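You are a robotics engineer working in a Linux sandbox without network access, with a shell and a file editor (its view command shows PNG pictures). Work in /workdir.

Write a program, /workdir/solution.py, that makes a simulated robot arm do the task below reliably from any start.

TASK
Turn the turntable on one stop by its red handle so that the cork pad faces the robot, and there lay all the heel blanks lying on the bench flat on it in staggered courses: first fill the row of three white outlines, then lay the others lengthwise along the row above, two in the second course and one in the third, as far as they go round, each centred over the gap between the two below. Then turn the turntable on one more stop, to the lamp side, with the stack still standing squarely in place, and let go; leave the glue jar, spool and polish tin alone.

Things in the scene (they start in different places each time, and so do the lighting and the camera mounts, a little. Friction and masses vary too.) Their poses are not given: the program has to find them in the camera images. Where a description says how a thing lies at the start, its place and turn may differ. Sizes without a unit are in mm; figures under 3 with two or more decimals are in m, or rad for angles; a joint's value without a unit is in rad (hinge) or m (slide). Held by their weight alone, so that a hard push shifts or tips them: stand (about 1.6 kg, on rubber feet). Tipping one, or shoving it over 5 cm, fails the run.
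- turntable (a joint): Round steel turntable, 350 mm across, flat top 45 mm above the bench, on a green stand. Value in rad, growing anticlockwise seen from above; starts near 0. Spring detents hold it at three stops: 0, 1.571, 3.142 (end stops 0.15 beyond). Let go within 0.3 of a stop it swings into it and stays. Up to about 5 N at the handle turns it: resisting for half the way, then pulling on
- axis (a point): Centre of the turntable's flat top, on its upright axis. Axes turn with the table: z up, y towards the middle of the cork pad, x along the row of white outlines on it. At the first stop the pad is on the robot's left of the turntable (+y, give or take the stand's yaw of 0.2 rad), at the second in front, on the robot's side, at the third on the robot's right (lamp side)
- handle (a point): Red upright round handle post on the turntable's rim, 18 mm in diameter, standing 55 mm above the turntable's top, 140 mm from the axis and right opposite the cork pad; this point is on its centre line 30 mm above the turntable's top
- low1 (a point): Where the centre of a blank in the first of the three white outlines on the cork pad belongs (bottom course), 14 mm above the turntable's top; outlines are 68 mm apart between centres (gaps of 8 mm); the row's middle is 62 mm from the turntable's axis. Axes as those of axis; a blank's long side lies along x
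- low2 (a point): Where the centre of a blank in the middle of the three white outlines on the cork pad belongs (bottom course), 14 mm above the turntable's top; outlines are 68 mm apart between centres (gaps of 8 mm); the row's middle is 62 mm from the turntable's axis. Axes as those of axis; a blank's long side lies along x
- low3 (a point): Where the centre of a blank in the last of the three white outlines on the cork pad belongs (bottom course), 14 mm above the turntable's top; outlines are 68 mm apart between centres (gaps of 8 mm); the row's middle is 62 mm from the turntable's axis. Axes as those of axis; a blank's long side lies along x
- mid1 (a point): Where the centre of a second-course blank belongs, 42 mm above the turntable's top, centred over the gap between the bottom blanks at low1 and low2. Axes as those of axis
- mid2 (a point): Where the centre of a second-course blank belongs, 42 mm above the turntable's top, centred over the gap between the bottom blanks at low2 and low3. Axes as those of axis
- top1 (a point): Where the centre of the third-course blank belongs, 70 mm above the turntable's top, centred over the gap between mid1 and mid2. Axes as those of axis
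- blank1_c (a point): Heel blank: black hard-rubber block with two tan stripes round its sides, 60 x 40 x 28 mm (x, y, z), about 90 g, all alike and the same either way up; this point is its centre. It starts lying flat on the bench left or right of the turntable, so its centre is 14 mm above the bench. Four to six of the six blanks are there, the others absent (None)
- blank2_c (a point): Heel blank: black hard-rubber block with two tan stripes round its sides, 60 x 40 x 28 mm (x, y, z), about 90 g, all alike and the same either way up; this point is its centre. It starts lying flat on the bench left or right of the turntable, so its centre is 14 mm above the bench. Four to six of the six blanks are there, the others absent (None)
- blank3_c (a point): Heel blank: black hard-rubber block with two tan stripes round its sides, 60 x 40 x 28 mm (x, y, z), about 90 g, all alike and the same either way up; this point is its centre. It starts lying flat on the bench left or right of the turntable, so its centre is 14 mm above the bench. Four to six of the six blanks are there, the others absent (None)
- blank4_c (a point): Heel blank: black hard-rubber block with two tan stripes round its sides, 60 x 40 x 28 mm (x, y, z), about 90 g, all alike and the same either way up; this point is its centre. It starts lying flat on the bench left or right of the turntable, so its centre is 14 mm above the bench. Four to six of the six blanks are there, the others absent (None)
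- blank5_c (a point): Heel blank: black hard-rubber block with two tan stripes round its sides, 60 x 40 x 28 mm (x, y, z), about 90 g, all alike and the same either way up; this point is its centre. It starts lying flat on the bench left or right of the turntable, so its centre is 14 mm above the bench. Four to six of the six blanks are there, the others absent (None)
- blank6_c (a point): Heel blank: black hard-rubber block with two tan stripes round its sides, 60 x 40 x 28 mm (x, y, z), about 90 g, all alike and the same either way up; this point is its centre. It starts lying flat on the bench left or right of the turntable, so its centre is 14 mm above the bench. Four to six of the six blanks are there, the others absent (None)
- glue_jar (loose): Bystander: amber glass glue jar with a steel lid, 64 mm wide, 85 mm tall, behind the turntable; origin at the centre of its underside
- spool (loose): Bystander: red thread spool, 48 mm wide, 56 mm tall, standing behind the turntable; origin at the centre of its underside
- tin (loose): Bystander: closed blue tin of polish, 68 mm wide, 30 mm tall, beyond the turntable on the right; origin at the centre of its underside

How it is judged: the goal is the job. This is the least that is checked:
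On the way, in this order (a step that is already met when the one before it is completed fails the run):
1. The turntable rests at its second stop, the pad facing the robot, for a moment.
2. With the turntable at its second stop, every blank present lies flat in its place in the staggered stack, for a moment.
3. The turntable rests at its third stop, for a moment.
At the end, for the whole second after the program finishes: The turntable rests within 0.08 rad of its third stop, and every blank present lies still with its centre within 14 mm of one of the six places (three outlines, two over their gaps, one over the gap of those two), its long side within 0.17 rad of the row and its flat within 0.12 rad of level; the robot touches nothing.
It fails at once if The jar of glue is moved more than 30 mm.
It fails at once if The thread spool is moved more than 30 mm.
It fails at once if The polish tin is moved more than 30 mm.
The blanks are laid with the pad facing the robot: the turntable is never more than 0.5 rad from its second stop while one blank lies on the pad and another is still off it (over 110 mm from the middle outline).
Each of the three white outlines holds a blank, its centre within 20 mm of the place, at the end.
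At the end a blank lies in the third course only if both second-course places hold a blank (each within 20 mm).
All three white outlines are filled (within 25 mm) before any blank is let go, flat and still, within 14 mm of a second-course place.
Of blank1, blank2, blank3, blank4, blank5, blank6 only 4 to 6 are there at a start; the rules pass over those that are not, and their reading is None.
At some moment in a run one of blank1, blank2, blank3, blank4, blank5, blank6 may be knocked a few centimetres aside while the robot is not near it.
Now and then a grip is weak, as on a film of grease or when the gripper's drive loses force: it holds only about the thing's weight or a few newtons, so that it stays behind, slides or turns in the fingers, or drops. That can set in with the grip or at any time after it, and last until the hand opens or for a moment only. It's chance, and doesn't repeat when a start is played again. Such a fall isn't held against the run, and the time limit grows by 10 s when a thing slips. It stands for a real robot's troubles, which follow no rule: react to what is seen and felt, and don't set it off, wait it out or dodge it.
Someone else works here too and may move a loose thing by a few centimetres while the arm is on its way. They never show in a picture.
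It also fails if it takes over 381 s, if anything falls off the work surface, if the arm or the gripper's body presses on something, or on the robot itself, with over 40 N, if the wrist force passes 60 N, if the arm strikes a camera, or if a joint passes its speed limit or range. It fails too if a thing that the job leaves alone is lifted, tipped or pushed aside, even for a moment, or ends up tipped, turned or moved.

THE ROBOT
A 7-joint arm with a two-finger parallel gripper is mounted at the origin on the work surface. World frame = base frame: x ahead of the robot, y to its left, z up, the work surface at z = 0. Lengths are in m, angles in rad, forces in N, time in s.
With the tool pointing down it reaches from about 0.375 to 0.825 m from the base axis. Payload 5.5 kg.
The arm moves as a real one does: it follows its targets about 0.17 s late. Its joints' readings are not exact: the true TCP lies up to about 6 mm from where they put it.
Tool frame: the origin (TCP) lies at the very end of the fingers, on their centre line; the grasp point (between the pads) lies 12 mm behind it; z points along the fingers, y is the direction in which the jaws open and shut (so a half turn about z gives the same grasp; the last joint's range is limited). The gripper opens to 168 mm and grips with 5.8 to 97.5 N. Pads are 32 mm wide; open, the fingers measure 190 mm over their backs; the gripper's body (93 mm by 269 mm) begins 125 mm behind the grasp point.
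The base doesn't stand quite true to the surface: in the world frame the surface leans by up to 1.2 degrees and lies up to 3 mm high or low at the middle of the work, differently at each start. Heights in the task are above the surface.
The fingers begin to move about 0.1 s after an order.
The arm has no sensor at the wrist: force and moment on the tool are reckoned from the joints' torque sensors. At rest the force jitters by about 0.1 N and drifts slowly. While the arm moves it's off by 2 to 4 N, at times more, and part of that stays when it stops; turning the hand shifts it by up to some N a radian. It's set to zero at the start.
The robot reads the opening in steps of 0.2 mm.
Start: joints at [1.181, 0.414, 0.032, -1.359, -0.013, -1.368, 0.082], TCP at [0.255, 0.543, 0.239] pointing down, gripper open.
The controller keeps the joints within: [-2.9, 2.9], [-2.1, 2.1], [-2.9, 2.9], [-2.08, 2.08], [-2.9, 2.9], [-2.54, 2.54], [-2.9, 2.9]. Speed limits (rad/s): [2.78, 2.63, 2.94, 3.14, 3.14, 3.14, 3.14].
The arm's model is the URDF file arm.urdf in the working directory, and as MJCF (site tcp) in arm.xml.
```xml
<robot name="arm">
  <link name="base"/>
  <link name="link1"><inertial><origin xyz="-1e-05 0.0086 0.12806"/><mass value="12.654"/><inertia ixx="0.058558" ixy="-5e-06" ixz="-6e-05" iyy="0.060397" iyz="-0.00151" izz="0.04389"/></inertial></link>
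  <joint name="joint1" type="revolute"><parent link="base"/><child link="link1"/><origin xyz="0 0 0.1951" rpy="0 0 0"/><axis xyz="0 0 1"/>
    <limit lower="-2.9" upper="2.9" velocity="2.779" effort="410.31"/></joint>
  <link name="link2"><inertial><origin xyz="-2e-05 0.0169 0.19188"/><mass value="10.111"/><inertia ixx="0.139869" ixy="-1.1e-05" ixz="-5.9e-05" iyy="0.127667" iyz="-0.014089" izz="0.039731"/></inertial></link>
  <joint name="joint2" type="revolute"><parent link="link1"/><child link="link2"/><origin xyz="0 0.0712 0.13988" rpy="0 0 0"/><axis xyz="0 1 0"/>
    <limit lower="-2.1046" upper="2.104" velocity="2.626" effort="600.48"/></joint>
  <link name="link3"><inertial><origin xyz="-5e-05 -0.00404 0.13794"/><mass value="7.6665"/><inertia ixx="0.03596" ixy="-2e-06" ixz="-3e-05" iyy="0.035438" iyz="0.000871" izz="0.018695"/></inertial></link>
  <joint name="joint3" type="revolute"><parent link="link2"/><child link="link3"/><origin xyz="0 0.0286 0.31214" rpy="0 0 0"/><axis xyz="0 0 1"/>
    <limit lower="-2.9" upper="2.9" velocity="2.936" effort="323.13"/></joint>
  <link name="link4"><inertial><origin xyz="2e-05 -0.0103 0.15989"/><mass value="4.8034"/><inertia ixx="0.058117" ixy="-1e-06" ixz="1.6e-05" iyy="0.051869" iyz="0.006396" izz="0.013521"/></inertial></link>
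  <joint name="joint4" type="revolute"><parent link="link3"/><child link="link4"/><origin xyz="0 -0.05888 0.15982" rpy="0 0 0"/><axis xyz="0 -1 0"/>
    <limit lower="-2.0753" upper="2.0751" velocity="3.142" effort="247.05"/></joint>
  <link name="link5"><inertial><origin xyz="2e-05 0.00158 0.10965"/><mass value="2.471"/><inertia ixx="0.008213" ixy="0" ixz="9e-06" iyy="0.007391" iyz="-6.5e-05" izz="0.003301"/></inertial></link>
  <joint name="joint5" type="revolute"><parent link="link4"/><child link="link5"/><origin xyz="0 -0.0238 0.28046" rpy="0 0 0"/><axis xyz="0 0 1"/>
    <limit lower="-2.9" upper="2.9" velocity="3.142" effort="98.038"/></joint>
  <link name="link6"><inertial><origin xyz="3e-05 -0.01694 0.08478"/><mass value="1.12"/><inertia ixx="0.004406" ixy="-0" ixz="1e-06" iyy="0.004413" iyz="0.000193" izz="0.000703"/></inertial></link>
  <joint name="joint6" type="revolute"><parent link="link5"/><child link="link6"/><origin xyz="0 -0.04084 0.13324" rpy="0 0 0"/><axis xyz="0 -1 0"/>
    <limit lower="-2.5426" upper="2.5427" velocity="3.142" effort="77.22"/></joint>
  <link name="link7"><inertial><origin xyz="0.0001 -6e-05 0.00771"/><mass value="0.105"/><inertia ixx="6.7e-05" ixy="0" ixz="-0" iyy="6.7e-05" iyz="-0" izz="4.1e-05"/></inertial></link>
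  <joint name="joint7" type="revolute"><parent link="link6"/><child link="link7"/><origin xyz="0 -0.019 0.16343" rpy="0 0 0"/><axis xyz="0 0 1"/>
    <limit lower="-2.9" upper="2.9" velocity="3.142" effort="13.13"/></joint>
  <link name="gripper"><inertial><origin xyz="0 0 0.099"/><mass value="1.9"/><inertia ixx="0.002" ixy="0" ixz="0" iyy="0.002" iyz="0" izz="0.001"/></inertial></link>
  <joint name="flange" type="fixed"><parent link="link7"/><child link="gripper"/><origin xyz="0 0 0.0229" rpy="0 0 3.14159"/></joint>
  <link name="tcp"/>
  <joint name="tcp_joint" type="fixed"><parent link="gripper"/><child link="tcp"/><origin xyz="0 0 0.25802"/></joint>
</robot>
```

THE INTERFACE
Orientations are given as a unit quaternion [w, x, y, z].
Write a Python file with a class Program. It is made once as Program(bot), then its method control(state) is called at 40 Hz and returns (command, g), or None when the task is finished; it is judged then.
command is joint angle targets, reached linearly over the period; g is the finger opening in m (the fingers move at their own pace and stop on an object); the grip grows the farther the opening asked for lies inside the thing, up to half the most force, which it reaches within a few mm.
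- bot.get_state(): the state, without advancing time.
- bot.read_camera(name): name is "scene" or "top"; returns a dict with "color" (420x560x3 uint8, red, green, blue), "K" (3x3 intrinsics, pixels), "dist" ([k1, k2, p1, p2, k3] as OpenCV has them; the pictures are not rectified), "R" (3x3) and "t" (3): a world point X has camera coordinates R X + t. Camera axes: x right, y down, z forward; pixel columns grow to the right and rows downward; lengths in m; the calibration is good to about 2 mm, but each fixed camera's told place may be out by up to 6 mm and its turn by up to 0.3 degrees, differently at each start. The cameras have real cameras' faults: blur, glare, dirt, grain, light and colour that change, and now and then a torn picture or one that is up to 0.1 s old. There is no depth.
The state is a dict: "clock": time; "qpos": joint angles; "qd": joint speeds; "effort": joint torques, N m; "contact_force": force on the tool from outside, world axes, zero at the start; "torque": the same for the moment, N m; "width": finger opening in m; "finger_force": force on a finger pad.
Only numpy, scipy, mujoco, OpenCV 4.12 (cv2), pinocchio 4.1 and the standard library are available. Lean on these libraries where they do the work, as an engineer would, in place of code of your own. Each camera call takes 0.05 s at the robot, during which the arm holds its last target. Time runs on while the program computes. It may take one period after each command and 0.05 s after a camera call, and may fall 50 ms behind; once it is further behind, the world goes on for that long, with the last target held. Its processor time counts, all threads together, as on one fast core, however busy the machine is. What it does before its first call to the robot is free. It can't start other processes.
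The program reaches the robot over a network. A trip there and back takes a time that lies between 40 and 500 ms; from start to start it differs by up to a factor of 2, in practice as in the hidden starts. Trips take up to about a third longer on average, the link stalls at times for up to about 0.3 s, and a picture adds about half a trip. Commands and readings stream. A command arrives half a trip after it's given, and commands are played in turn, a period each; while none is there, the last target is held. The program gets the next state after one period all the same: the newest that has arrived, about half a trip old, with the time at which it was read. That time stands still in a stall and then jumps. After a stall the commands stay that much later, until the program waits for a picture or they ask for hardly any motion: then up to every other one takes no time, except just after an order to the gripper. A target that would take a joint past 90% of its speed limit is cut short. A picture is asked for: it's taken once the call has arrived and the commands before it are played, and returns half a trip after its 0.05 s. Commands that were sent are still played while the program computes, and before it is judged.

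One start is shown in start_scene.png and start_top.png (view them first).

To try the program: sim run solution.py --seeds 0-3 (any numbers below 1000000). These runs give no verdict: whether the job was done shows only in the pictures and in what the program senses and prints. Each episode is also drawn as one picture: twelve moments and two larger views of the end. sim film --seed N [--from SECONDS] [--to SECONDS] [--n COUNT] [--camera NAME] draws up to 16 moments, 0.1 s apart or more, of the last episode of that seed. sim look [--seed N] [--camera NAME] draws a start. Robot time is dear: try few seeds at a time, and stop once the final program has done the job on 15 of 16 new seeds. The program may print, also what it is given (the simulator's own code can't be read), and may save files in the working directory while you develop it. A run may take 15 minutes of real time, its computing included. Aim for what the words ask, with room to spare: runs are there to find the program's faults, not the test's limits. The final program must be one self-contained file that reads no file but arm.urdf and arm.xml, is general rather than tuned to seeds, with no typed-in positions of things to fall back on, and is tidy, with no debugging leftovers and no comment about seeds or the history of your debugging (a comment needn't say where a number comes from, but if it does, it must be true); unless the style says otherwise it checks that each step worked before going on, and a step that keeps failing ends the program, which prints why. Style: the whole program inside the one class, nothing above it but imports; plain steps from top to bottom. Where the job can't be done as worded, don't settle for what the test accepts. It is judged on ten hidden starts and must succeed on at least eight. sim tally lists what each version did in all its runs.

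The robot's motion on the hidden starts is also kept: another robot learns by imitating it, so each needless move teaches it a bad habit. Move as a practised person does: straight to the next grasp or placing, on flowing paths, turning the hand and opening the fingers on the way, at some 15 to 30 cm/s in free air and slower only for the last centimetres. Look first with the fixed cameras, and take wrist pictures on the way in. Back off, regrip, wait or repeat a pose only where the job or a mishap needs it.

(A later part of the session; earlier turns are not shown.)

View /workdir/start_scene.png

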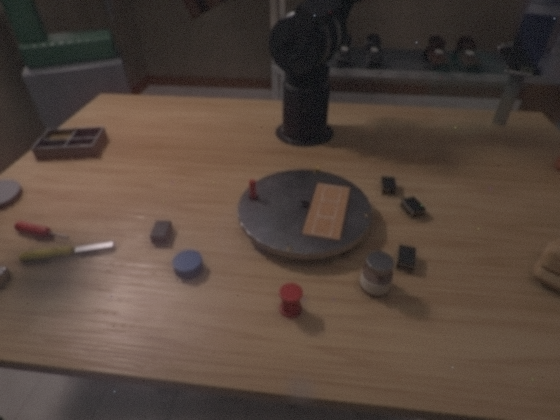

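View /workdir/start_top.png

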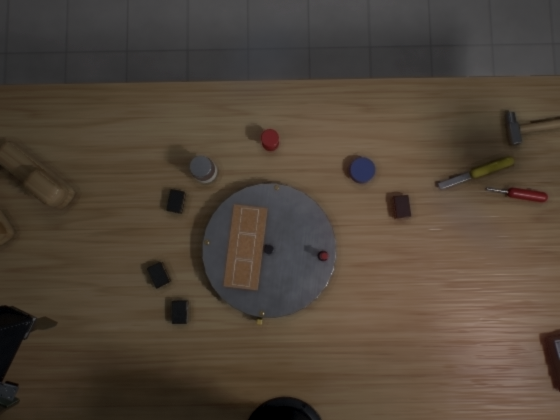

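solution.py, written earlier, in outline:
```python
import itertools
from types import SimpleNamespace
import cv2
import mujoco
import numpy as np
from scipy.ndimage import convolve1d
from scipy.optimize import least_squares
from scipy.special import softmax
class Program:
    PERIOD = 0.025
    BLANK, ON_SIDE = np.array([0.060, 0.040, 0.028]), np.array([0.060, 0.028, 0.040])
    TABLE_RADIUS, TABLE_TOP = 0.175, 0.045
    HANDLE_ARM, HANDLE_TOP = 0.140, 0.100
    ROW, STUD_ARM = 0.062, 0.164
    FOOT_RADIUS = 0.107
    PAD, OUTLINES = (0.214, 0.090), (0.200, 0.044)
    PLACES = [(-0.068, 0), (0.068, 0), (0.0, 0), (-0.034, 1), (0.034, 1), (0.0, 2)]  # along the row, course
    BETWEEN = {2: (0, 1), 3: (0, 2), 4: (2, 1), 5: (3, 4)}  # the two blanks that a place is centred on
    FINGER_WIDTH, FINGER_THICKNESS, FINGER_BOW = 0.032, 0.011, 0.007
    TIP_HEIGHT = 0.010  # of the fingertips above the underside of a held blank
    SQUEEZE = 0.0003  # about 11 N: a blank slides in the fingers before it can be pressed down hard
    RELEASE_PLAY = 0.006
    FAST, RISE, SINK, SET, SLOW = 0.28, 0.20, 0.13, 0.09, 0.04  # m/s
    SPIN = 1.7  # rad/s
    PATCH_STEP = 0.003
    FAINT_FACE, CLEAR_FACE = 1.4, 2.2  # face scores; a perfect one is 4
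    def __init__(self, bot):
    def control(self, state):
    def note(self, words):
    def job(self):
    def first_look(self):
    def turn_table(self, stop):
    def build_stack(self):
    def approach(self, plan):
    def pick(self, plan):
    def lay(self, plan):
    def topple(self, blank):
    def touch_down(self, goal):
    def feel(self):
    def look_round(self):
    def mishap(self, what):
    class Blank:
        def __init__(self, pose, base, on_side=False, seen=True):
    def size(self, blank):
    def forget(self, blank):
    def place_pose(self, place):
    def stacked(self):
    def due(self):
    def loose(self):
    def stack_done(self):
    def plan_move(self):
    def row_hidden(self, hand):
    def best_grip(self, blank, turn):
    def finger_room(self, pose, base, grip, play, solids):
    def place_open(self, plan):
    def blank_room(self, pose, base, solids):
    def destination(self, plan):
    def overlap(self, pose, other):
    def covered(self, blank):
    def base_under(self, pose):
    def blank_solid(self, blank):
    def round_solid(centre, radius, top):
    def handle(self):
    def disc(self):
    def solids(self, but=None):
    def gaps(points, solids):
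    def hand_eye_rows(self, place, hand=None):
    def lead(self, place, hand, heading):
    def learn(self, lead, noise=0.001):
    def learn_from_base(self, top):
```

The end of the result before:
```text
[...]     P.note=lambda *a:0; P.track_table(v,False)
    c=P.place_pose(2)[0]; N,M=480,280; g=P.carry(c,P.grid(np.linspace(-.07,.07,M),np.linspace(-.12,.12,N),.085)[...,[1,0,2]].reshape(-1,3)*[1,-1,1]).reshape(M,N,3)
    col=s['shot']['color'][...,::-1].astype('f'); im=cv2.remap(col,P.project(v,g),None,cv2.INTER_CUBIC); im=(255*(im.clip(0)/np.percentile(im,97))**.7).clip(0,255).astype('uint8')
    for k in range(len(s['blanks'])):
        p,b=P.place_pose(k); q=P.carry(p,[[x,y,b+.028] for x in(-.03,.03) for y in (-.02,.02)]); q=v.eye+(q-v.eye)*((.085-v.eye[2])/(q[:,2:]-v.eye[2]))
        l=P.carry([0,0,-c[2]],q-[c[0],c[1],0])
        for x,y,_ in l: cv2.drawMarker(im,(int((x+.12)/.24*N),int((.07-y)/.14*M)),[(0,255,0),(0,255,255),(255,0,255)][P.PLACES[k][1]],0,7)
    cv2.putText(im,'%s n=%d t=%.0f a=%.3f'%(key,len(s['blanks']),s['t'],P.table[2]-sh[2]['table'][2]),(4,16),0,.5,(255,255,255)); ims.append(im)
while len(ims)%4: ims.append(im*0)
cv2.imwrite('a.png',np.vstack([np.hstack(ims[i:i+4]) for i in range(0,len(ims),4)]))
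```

```bash
cd /workdir && cat ld.py; cat seq.py; cat t27.py; cat t25.py; cat t16.py; ls data | wc -l; ls data
```

```bash
cd /workdir && cat > z1.py <<'E'
from ld import *; from solution import *; import sys
P=Program(None); ims=[]
sh,_=load(sys.argv[1]); T=[s for s in sh if s['name']=='top']
for t in sys.argv[2:]:
    s=min(T,key=lambda s:abs(s['t']-float(t)))
    P.bench_turn,P.bench_origin,P.scene_fix=sh[-1]['cal']; P.q=s['q']; P.opening=.04; v=P.view('top',s['shot']); P.table=s['table']
    c=P.place_pose(2)[0]; N,M=480,280; g=P.carry(c,P.grid(np.linspace(-.07,.07,M),np.linspace(-.12,.12,N),.073)[...,[1,0,2]].reshape(-1,3)*[1,-1,1]).reshape(M,N,3)
    col=s['shot']['color'][...,::-1].astype('f'); im=cv2.remap(col,P.project(v,g),None,cv2.INTER_CUBIC); im=(255*(im.clip(0)/np.percentile(im,97))**.7).clip(0,255).astype('uint8')
    row=[im]
    for m in (v.warm,v.grey):
        f=P.sample(v,m,g); f=(f-f.min())/(f.max()-f.min()); row.append(cv2.cvtColor(np.uint8(255*f),cv2.COLOR_GRAY2BGR))
    cv2.putText(im,'%.1f'%s['t'],(4,16),0,.5,(255,255,255)); ims.append(np.hstack(row))
cv2.imwrite('a.png',np.vstack(ims))
E
python z1.py 0.5878 24.2 30.6 37.2 44.2
```

View /workdir/a.png

```text
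import pickle,numpy as np
def load(k):
    f=open(f'/workdir/data/r{k}.pkl','rb'); o={'shot':[],'log':[]}
    try:
        while 1:
            a,x=pickle.load(f); o[a].append(x)
    except (EOFError,pickle.UnpicklingError): pass
    return o['shot'],o['log']
from ld import *; import cv2,sys
ims=[]
for a in sys.argv[1:]:
    k,n,t=a.split(':'); sh,_=load(k); s=min([s for s in sh if s['name'][0]==n],key=lambda s:abs(s['t']-float(t))); c=s['shot']['color'][...,::-1].astype('f')
    im=cv2.resize((c*120/c.mean()).clip(0,255).astype('uint8')[30:400,40:520],None,fx=1.33,fy=1.33,interpolation=cv2.INTER_CUBIC); cv2.putText(im,'%s %.1f mean %d'%(k,s['t'],c.mean()),(5,20),0,.6,(0,255,255),2); ims.append(im)
while len(ims)%3: ims.append(im*0)
cv2.imwrite('a.png',np.vstack([np.hstack(ims[i:i+3]) for i in range(0,len(ims),3)]))
from t14 import *; from multiprocessing import Pool; import master
src=open('master.py').read()
TRUE={'d7':(39,41),'d24':(37.5,38.5),'x5843':(46,47.2),'x5636':(40,42.8),'0.5636':(40.5,41)}
END={'d3':44,'d7':41,'d24':38.5,'x5843':47.2,'x5636':42.8,'0.5636':41,'0.5843':45,'y309':41}
V=[(.5,.01),(.3,.008),(.5,.006)]
C=[]
for w,r in V:
    ns={}; exec(src.replace('> 0] *= 0.5',f'> 0] *= {w}').replace('[0.010, 0.010, 0.0002]',f'[{r},{r},{r*.02}]').replace('gain < 150e-6','gain < 60e-6'),ns); C.append(ns['Program'])
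def f(key):
    sh,_=load(key); out=[]
    for s in [s for s in sh if s['name']=='top' and 15<s['t']<END.get(key,999)]:
        row=[]
        for cls in C:
            P,v=setup(key,s['t']); P.__class__=cls; P.pose=s['pose']; P.state=dict(clock=s['t']); R=[(0,0,0)]
            P.note=lambda *a: R.append((round(a[1]),round(np.hypot(*a[3][:2])),round(a[3][2]/10))) if a[0]=='cover' else 0
            P.track_table(v,False); P.track_stack(v,None); row.append(max(R))
        a,b=TRUE.get(key,(0,0))
        if max(row)[0]>110 or a<s['t']<b: out.append('%s %s %.1f %s'%('TRUE ' if a<s['t']<b else 'quiet',key,s['t'],row))
    return out
print(V); print('\n'.join(sorted(sum(Pool(4).map(f,'d3 d7 d8 d24 g5625 g5655 g5955 g5850 x5843 x5636 y309 y312 0.5593 0.5805 0.5843 0.5636'.split()),[]))))
from t14 import *; from multiprocessing import Pool
def f(a):
    key,t,pl=a; P,v=setup(key,t); R=[]; P.note=lambda *a:R.append((a[1],a[4])); st=P.stacked(); P.blanks=[b for k,b in st.items() if k!=pl]; P.find_on_side(v,P.place_pose(pl)[0][:2]); return '%s@%d %.2f %.2f'%(key,t,*R[0])
print(Pool(4).map(f,[('h25',53.6,4),('h25',63,4),('h26',20,1),('h26',59,3),('g5655',46.5,3),('g5625',50.5,3),('g5955',56.5,3)]))
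print(Pool(4).map(f,[('x5636',t,3) for t in (33.5,42.5,45.3,63)]+[('x5843',t,3) for t in (26,39,50,83)]+[('d8',38,4),('d3',45.5,4),('d24',31,4),('d7',55,4),('x5680',19,1),('g5955',69,3),('g5625',59,3)]))
def g(key):
    sh,_=load(key); R=[];M=[]
    for s in [s for s in sh if s['name']=='top' and 15<s['t']<66]:
        P,v=setup(key,s['t']); P.note=lambda *a:0
        R+=['%.1f'%P.find_face(v,b)[1] for b in P.stacked().values() if not P.covered(b) and P.find_face(v,b)[1]]
        m=np.dstack([v.rubber,v.grey])+v.veil[...,None]; c=P.sample(v,m+P.blank_veil(v,P.blanks,.003)[...,None],P.carry(P.table[None],P.sides(P.PAD,.045,-.01,(0,.062),20)[:40]))[0]
        if np.isfinite(c).mean()>.25: M.append(np.nanmedian(P.sample(v,m,P.ring(.15,.045,P.table)[None])[0],0)[1]-np.nanpercentile(c,25,axis=0)[1])
    return key+' cork %.2f %.2f  '%(min(M),max(M))+' '.join(R)
print('\n'.join(Pool(4).map(g,['d8','y402','x5636','d24','g5625','h26','y309'])))
from t14 import *; from multiprocessing import Pool; import sys
def f(key):
    sh,_=load(key); out=[key]
    for s in [s for s in sh if s['name']=='top' and 15<s['t']]:
        P,v=setup(key,s['t']); P.pose=s['pose']; P.state=dict(clock=s['t']); R=[]
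        P.note=lambda *a: R.append((a[0][0],)+tuple(np.round(x,1) if np.ndim(x) else round(float(x),3 if x<.2 else 1) for x in a[1:])) if a[0]=='cover' or (a[0]=='face' and (a[2]<1.9 or abs(a[3]*[1,1,.05]).max()>5)) else 0
        P.track_table(v,False); r=P.track_stack(v,None)
        if R or not r: out.append('  %.1f %s '%(s['t'],'' if r else 'UNSTEADY')+' '.join(' '.join(map(str,x)) for x in R))
    return '\n'.join(out)
print('\n'.join(Pool(4).map(f,sys.argv[1:])))
120
r0.5593.pkl
r0.5625.pkl
r0.5636.pkl
r0.5655.pkl
r0.5659.pkl
r0.5677.pkl
r0.5680.pkl
r0.5709.pkl
r0.5749.pkl
r0.5762.pkl
r0.5791.pkl
r0.5805.pkl
r0.5815.pkl
r0.5827.pkl
r0.5830.pkl
r0.5843.pkl
r0.5845.pkl
r0.5850.pkl
r0.5878.pkl
r0.5883.pkl
r0.5884.pkl
r0.5887.pkl
r0.5920.pkl
r0.5955.pkl
r0.5957.pkl
rd24.pkl
rd3.pkl
rd7.pkl
rd8.pkl
rf100.pkl
rf103.pkl
rg5625.pkl
rg5655.pkl
rg5850.pkl
rg5955.pkl
rh25.pkl
rh26.pkl
rk1.pkl
rk3.pkl
ro0.5883.pkl
ro0.5884.pkl
rx5636.pkl
rx5680.pkl
rx5843.pkl
ry309.pkl
ry312.pkl
ry402.pkl
ry404.pkl
s1799217992.734.pkl
s1799217992.887.pkl
s1799217993.275.pkl
s1799217993.936.pkl
s1799218003.800.pkl
s1799218003.922.pkl
s1799218005.859.pkl
s1799218006.524.pkl
s1799219655.089.pkl
s1799219657.492.pkl
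s1799219658.699.pkl
s1799219659.173.pkl
s1799219667.831.pkl
s1799219672.010.pkl
s1799219672.533.pkl
s1799219673.946.pkl
s1799219681.819.pkl
s1799219686.402.pkl
s1799219687.283.pkl
s1799219689.446.pkl
s1799219697.457.pkl
s1799219702.066.pkl
s1799219702.226.pkl
s1799219702.254.pkl
s1799224125.492.pkl
s1799224126.656.pkl
s1799224126.723.pkl
s1799224127.230.pkl
s1799224139.329.pkl
s1799224141.088.pkl
s1799224141.496.pkl
s1799224141.805.pkl
s1799224150.388.pkl
s1799224152.769.pkl
s1799224153.574.pkl
s1799224154.429.pkl
s1799224160.618.pkl
s1799224165.345.pkl
s1799224165.555.pkl
s1799224166.367.pkl
s1799224171.995.pkl
s1799224176.054.pkl
s1799224177.396.pkl
s1799224177.592.pkl
s1799224183.198.pkl
s1799224186.976.pkl
s1799224188.020.pkl
s1799224189.356.pkl
s1799224194.701.pkl
s1799224198.792.pkl
s1799224199.047.pkl
s1799224200.246.pkl
s1799224205.359.pkl
s1799224209.363.pkl
s1799224209.376.pkl
s1799224212.903.pkl
s1799224216.317.pkl
s1799224220.195.pkl
s1799224221.300.pkl
s1799224224.684.pkl
s1799224228.652.pkl
s1799224230.760.pkl
s1799224231.853.pkl
s1799224234.568.pkl
szd24.pkl
szf100.pkl
szf103.pkl
szg5625.pkl
szg5655.pkl
szg5850.pkl
szg5955.pkl
szh26.pkl
```

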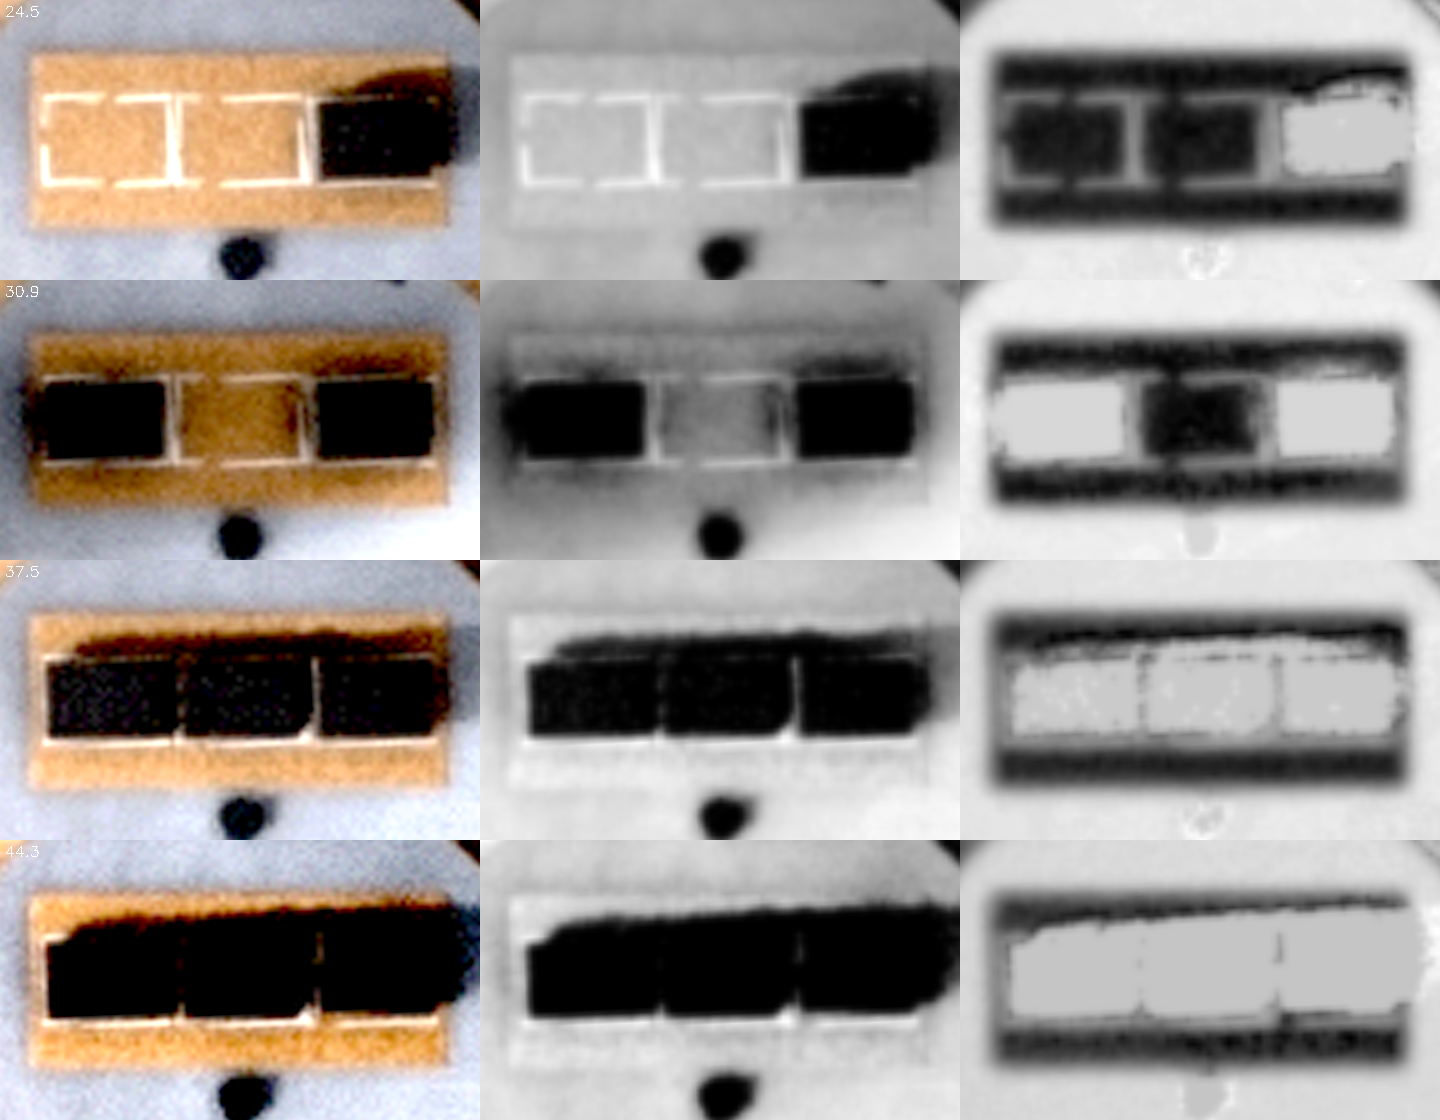

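```bash
cd /workdir && cp data/r0.5878.pkl data/ry502.pkl; cat t14.py; cat > z2.py <<'E'
from t14 import *; from multiprocessing import Pool; import sys
def f(key):
    sh,_=load(key); out=[]
    for s in [s for s in sh if s['name']=='top' and 15<s['t']<66]:
        try: P,v=setup(key,s['t'])
        except Exception as e: return key+' ERR '+str(e)
        P.note=lambda *a:0
        c=s['shot']['color']; mean=c.mean()
        for b in P.stacked().values():
            if P.covered(b): continue
            fl=P.on_face(v,v.light+v.veil,b)
            if np.isfinite(fl).mean()<.95: continue
            out.append(np.nanmedian(fl)/2/mean); break
    return key+' mean %d  '%mean+' '.join('%.2f'%x for x in out) if out else ''
import glob
keys=[k[6:-4] for k in sorted(glob.glob('data/r*.pkl'))]
print('\n'.join(Pool(4).map(f,keys)))
sh,log=load('y502')
for st,q,g,p in log[-60::3]: print('%.2f'%st['clock'],np.round(p,3),np.round(st['contact_force'],1),round(st['width'],4),round(g,4),round(st['finger_force'],1))
E
python z2.py
```

```text
from ld import *; from master import *; import time
np.set_printoptions(precision=3,suppress=True,linewidth=200)
def setup(key,t):
    sh,_=load(key); T=[s for s in sh if s['name']=='top']; s=min(T,key=lambda s:abs(s['t']-t)); P=Program(None); P.note=print
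    P.bench_turn,P.bench_origin,P.scene_fix=sh[-1]['cal']; P.q=s['q']; P.opening=s['opening']; P.table=s['table']; P.stops=[sh[2]['table'][2]]; P.blanks=[P.Blank(*b) for b in s['blanks']]
    return P,P.view('top',s['shot'])
if __name__=='__main__':
  for key,t,pl,keep in (('h25',19.5,0,0),('h25',53.6,4,3),('h25',63,4,3),('h25',70,4,3),('h26',20,1,0),('h26',59,3,3),('h26',68.3,3,3),('d8',18.5,1,0),('d3',45.5,4,4),('d3',52,4,4),('d8',38,4,3),('d24',31,4,3),('d7',55,4,3),('d7',40,3,4),('d24',38,3,4)):
    P,v=setup(key,t); print('--',key,t); st=P.stacked(); P.blanks=[b for k,b in st.items() if k!=pl][:keep]; place=P.place_pose(pl)[0][:2]
    t0=time.time(); P.find_on_side(v,place); t1=time.time(); P.find_on_table(v,place,2); print(len(P.blanks),place,t1-t0,time.time()-t1)
0.5593 mean 130  0.30 0.30 0.41 0.39 0.37 0.40 0.35 0.34
0.5625 mean 124  0.94 0.83 0.53 0.50 0.52 0.31 0.47 0.46 0.48 0.49 0.30 0.41 0.42 0.32
0.5636 mean 26  0.01 0.19 0.00 0.00 0.00 0.00 0.00
0.5655 mean 134  0.45 0.48 0.47 0.40 0.43 0.46 0.45 0.52 0.48 0.46 0.29 0.46 0.47 0.43
0.5659 mean 136  0.45 0.45 0.42 0.31 0.46 0.46 0.50 0.47
0.5677 mean 27  0.13 0.00 0.06 0.05 0.23 0.08 0.01 0.03 0.00 0.23 0.03 0.19
0.5680 mean 236  0.76 0.76 0.86 0.75 0.84 0.93
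0.5709 mean 130  1.11 1.11 0.47 0.46 0.44 0.45 0.47 0.46 0.44 0.48 0.43 0.48 0.43 0.47
0.5749 mean 39  0.24 0.25 0.24 0.07 0.08 0.24 0.25 0.39 0.32 0.46 0.52
0.5762 ERR 'blanks'
0.5791 mean 148  0.50 0.49 0.52 0.51 0.50 0.51 0.45 0.42 0.43 0.43 0.40 0.36 0.44 0.38
0.5805 mean 125  0.38 0.22 0.49 0.41 0.42
0.5815 mean 25  1.23 1.28 0.08 0.00 0.00 0.00 0.00 0.12 0.10 0.08
0.5827 mean 62  0.39 0.37 0.28 0.35 0.39 0.38
0.5830 ERR 'blanks'
0.5843 mean 24  0.05 0.08 0.00 0.05 0.02 0.03 0.11 0.10
0.5845 mean 143  0.42 0.28 0.46 0.46 0.45 0.44 0.45 0.45 0.46 0.44 0.46 0.46 0.44
0.5850 mean 87  0.42 0.41 0.34 0.44 0.43 0.39
0.5878 mean 24  0.00 0.15 0.00 0.02 0.04 0.03 0.01 0.00 0.00 0.02 0.00 0.00 0.26 0.00 0.00 0.00 0.02 0.02 0.02 0.02 0.17 0.02 0.00 0.05
0.5883 ERR 'blanks'
0.5884 ERR 'blanks'
0.5887 mean 148  0.61 0.55 0.57 0.47 0.32 0.52 0.52
0.5920 ERR 'blanks'
0.5955 mean 52  0.23 0.35 0.26 0.27 0.28 0.29 0.24 0.21 0.26 0.26 0.27 0.26 0.16
0.5957 mean 171  0.51 0.51 0.42 0.52 0.56 0.51 0.53
d24 mean 62  0.39 0.37 0.28 0.35 0.39 0.38
d3 mean 148  0.34 0.41 0.46 0.42 0.46 0.48 0.50 0.41 0.51 0.52 0.50 0.46 0.42 0.51 0.50 0.49
d7 mean 143  0.42 0.28 0.46 0.46 0.45 0.44 0.45 0.45 0.46 0.44 0.46 0.46 0.44
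d8 mean 25  1.23 1.28 0.08 0.00 0.00 0.00 0.00 0.12 0.10 0.08
f100 mean 110  0.41 0.50 0.50

g5625 mean 124  0.94 0.83 0.53 0.50 0.52 0.31 0.47 0.46 0.48 0.49 0.30 0.41 0.42 0.32
g5655 mean 134  0.45 0.48 0.47 0.40 0.43 0.46 0.45 0.52 0.48 0.46 0.29 0.46 0.47 0.43
g5850 mean 87  0.42 0.41 0.34 0.44 0.43 0.39
g5955 mean 52  0.23 0.35 0.26 0.27 0.28 0.29 0.24 0.21 0.26 0.26 0.27 0.26 0.16
h25 mean 123  0.95 0.81 0.53 0.51 0.51 0.48 0.58 0.52 0.52 0.48 0.52 0.52 0.48 0.51
h26 mean 130  1.11 1.11 0.47 0.46 0.44 0.45 0.47 0.46 0.44 0.48 0.43 0.48 0.43 0.47
k1 ERR 'blanks'
k3 ERR 'blanks'
o0.5883 ERR 'blanks'
o0.5884 ERR 'blanks'
x5636 mean 20  0.00 0.11 0.00 0.09 0.12 0.13 0.07 0.18 0.00 0.02 0.04
x5680 mean 241  0.72 0.74 0.76 0.83 0.83 0.81 0.79 0.94 0.79 0.72 0.71 0.78 0.72 0.58 0.84 0.73 0.68 0.71 0.80 0.67 0.71 0.80 0.70 0.89
x5843 mean 22  0.05 0.07 0.09 0.06 0.00 0.02 0.02 0.01 0.00 0.03 0.01 0.15 0.01 0.00 0.00 0.15 0.01 0.01
y309 mean 145  0.40 0.49 0.55 0.46 0.37 0.37
y312 mean 27  0.12 0.11 0.05 0.00 0.26 0.08 0.08 0.03 0.20 0.20
y402 mean 39  0.24 0.25 0.24 0.07 0.08 0.24 0.25 0.39 0.32 0.46 0.52
y404 mean 171  0.51 0.51 0.42 0.52 0.56 0.51 0.53
y502 mean 24  0.00 0.15 0.00 0.02 0.04 0.03 0.01 0.00 0.00 0.02 0.00 0.00 0.26 0.00 0.00 0.00 0.02 0.02 0.02 0.02 0.17 0.02 0.00 0.05
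87.35 [ 0.466  0.188  0.095 -0.694] [ 0.5  4.1 -0.1] 0.04 0.0397 11.6
87.43 [ 0.466  0.169  0.103 -0.784] [2.1 3.8 1.4] 0.04 0.0397 11.6
87.50 [ 0.466  0.149  0.108 -0.877] [ 1.4  2.6 -0.7] 0.04 0.0397 11.6
87.58 [ 0.466  0.129  0.11  -0.972] [ 2.9  0.3 -1. ] 0.04 0.0397 11.6
87.66 [ 0.466  0.108  0.111 -1.07 ] [ 3.2  1.8 -0.6] 0.04 0.0397 11.6
87.73 [ 0.467  0.087  0.111 -1.168] [ 3.6  1.  -1.3] 0.04 0.0397 11.6
87.81 [ 0.467  0.066  0.111 -1.264] [4.2 1.3 0.1] 0.04 0.0397 11.6
87.88 [ 0.467  0.047  0.111 -1.353] [3.9 2.3 0.1] 0.04 0.0397 11.6
87.95 [ 0.467  0.031  0.111 -1.431] [ 4.1  1.3 -0.1] 0.04 0.0397 11.6
88.03 [ 0.467  0.017  0.111 -1.494] [ 3.6  1.5 -1.2] 0.04 0.0397 11.6
88.10 [ 0.467  0.007  0.11  -1.541] [ 2.8  1.4 -0.2] 0.04 0.0397 11.6
88.17 [ 0.467  0.001  0.107 -1.569] [ 2.   0.6 -0.7] 0.04 0.0397 11.6
88.25 [ 0.467 -0.001  0.102 -1.58 ] [ 2.5 -0.4 -0.1] 0.04 0.0397 11.6
88.33 [ 0.467 -0.002  0.095 -1.582] [ 3.5 -0.7 -0.5] 0.04 0.0397 11.6
88.41 [ 0.467 -0.002  0.089 -1.582] [ 3.5 -1.3  0.6] 0.04 0.0397 11.6
88.47 [ 0.467 -0.002  0.082 -1.582] [ 3.9 -0.2  2. ] 0.04 0.0397 11.6
88.56 [ 0.467 -0.002  0.075 -1.582] [ 3.8 -0.7  1.6] 0.04 0.0397 11.6
88.62 [ 0.467 -0.002  0.069 -1.582] [ 2.6 -0.7  0.3] 0.04 0.0397 11.6
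88.71 [ 0.467 -0.002  0.063 -1.582] [ 3.2 -0.4 -0.6] 0.04 0.0397 11.6
88.78 [ 0.467 -0.002  0.059 -1.582] [ 2.8 -0.3 -0.7] 0.04 0.0397 11.6
```

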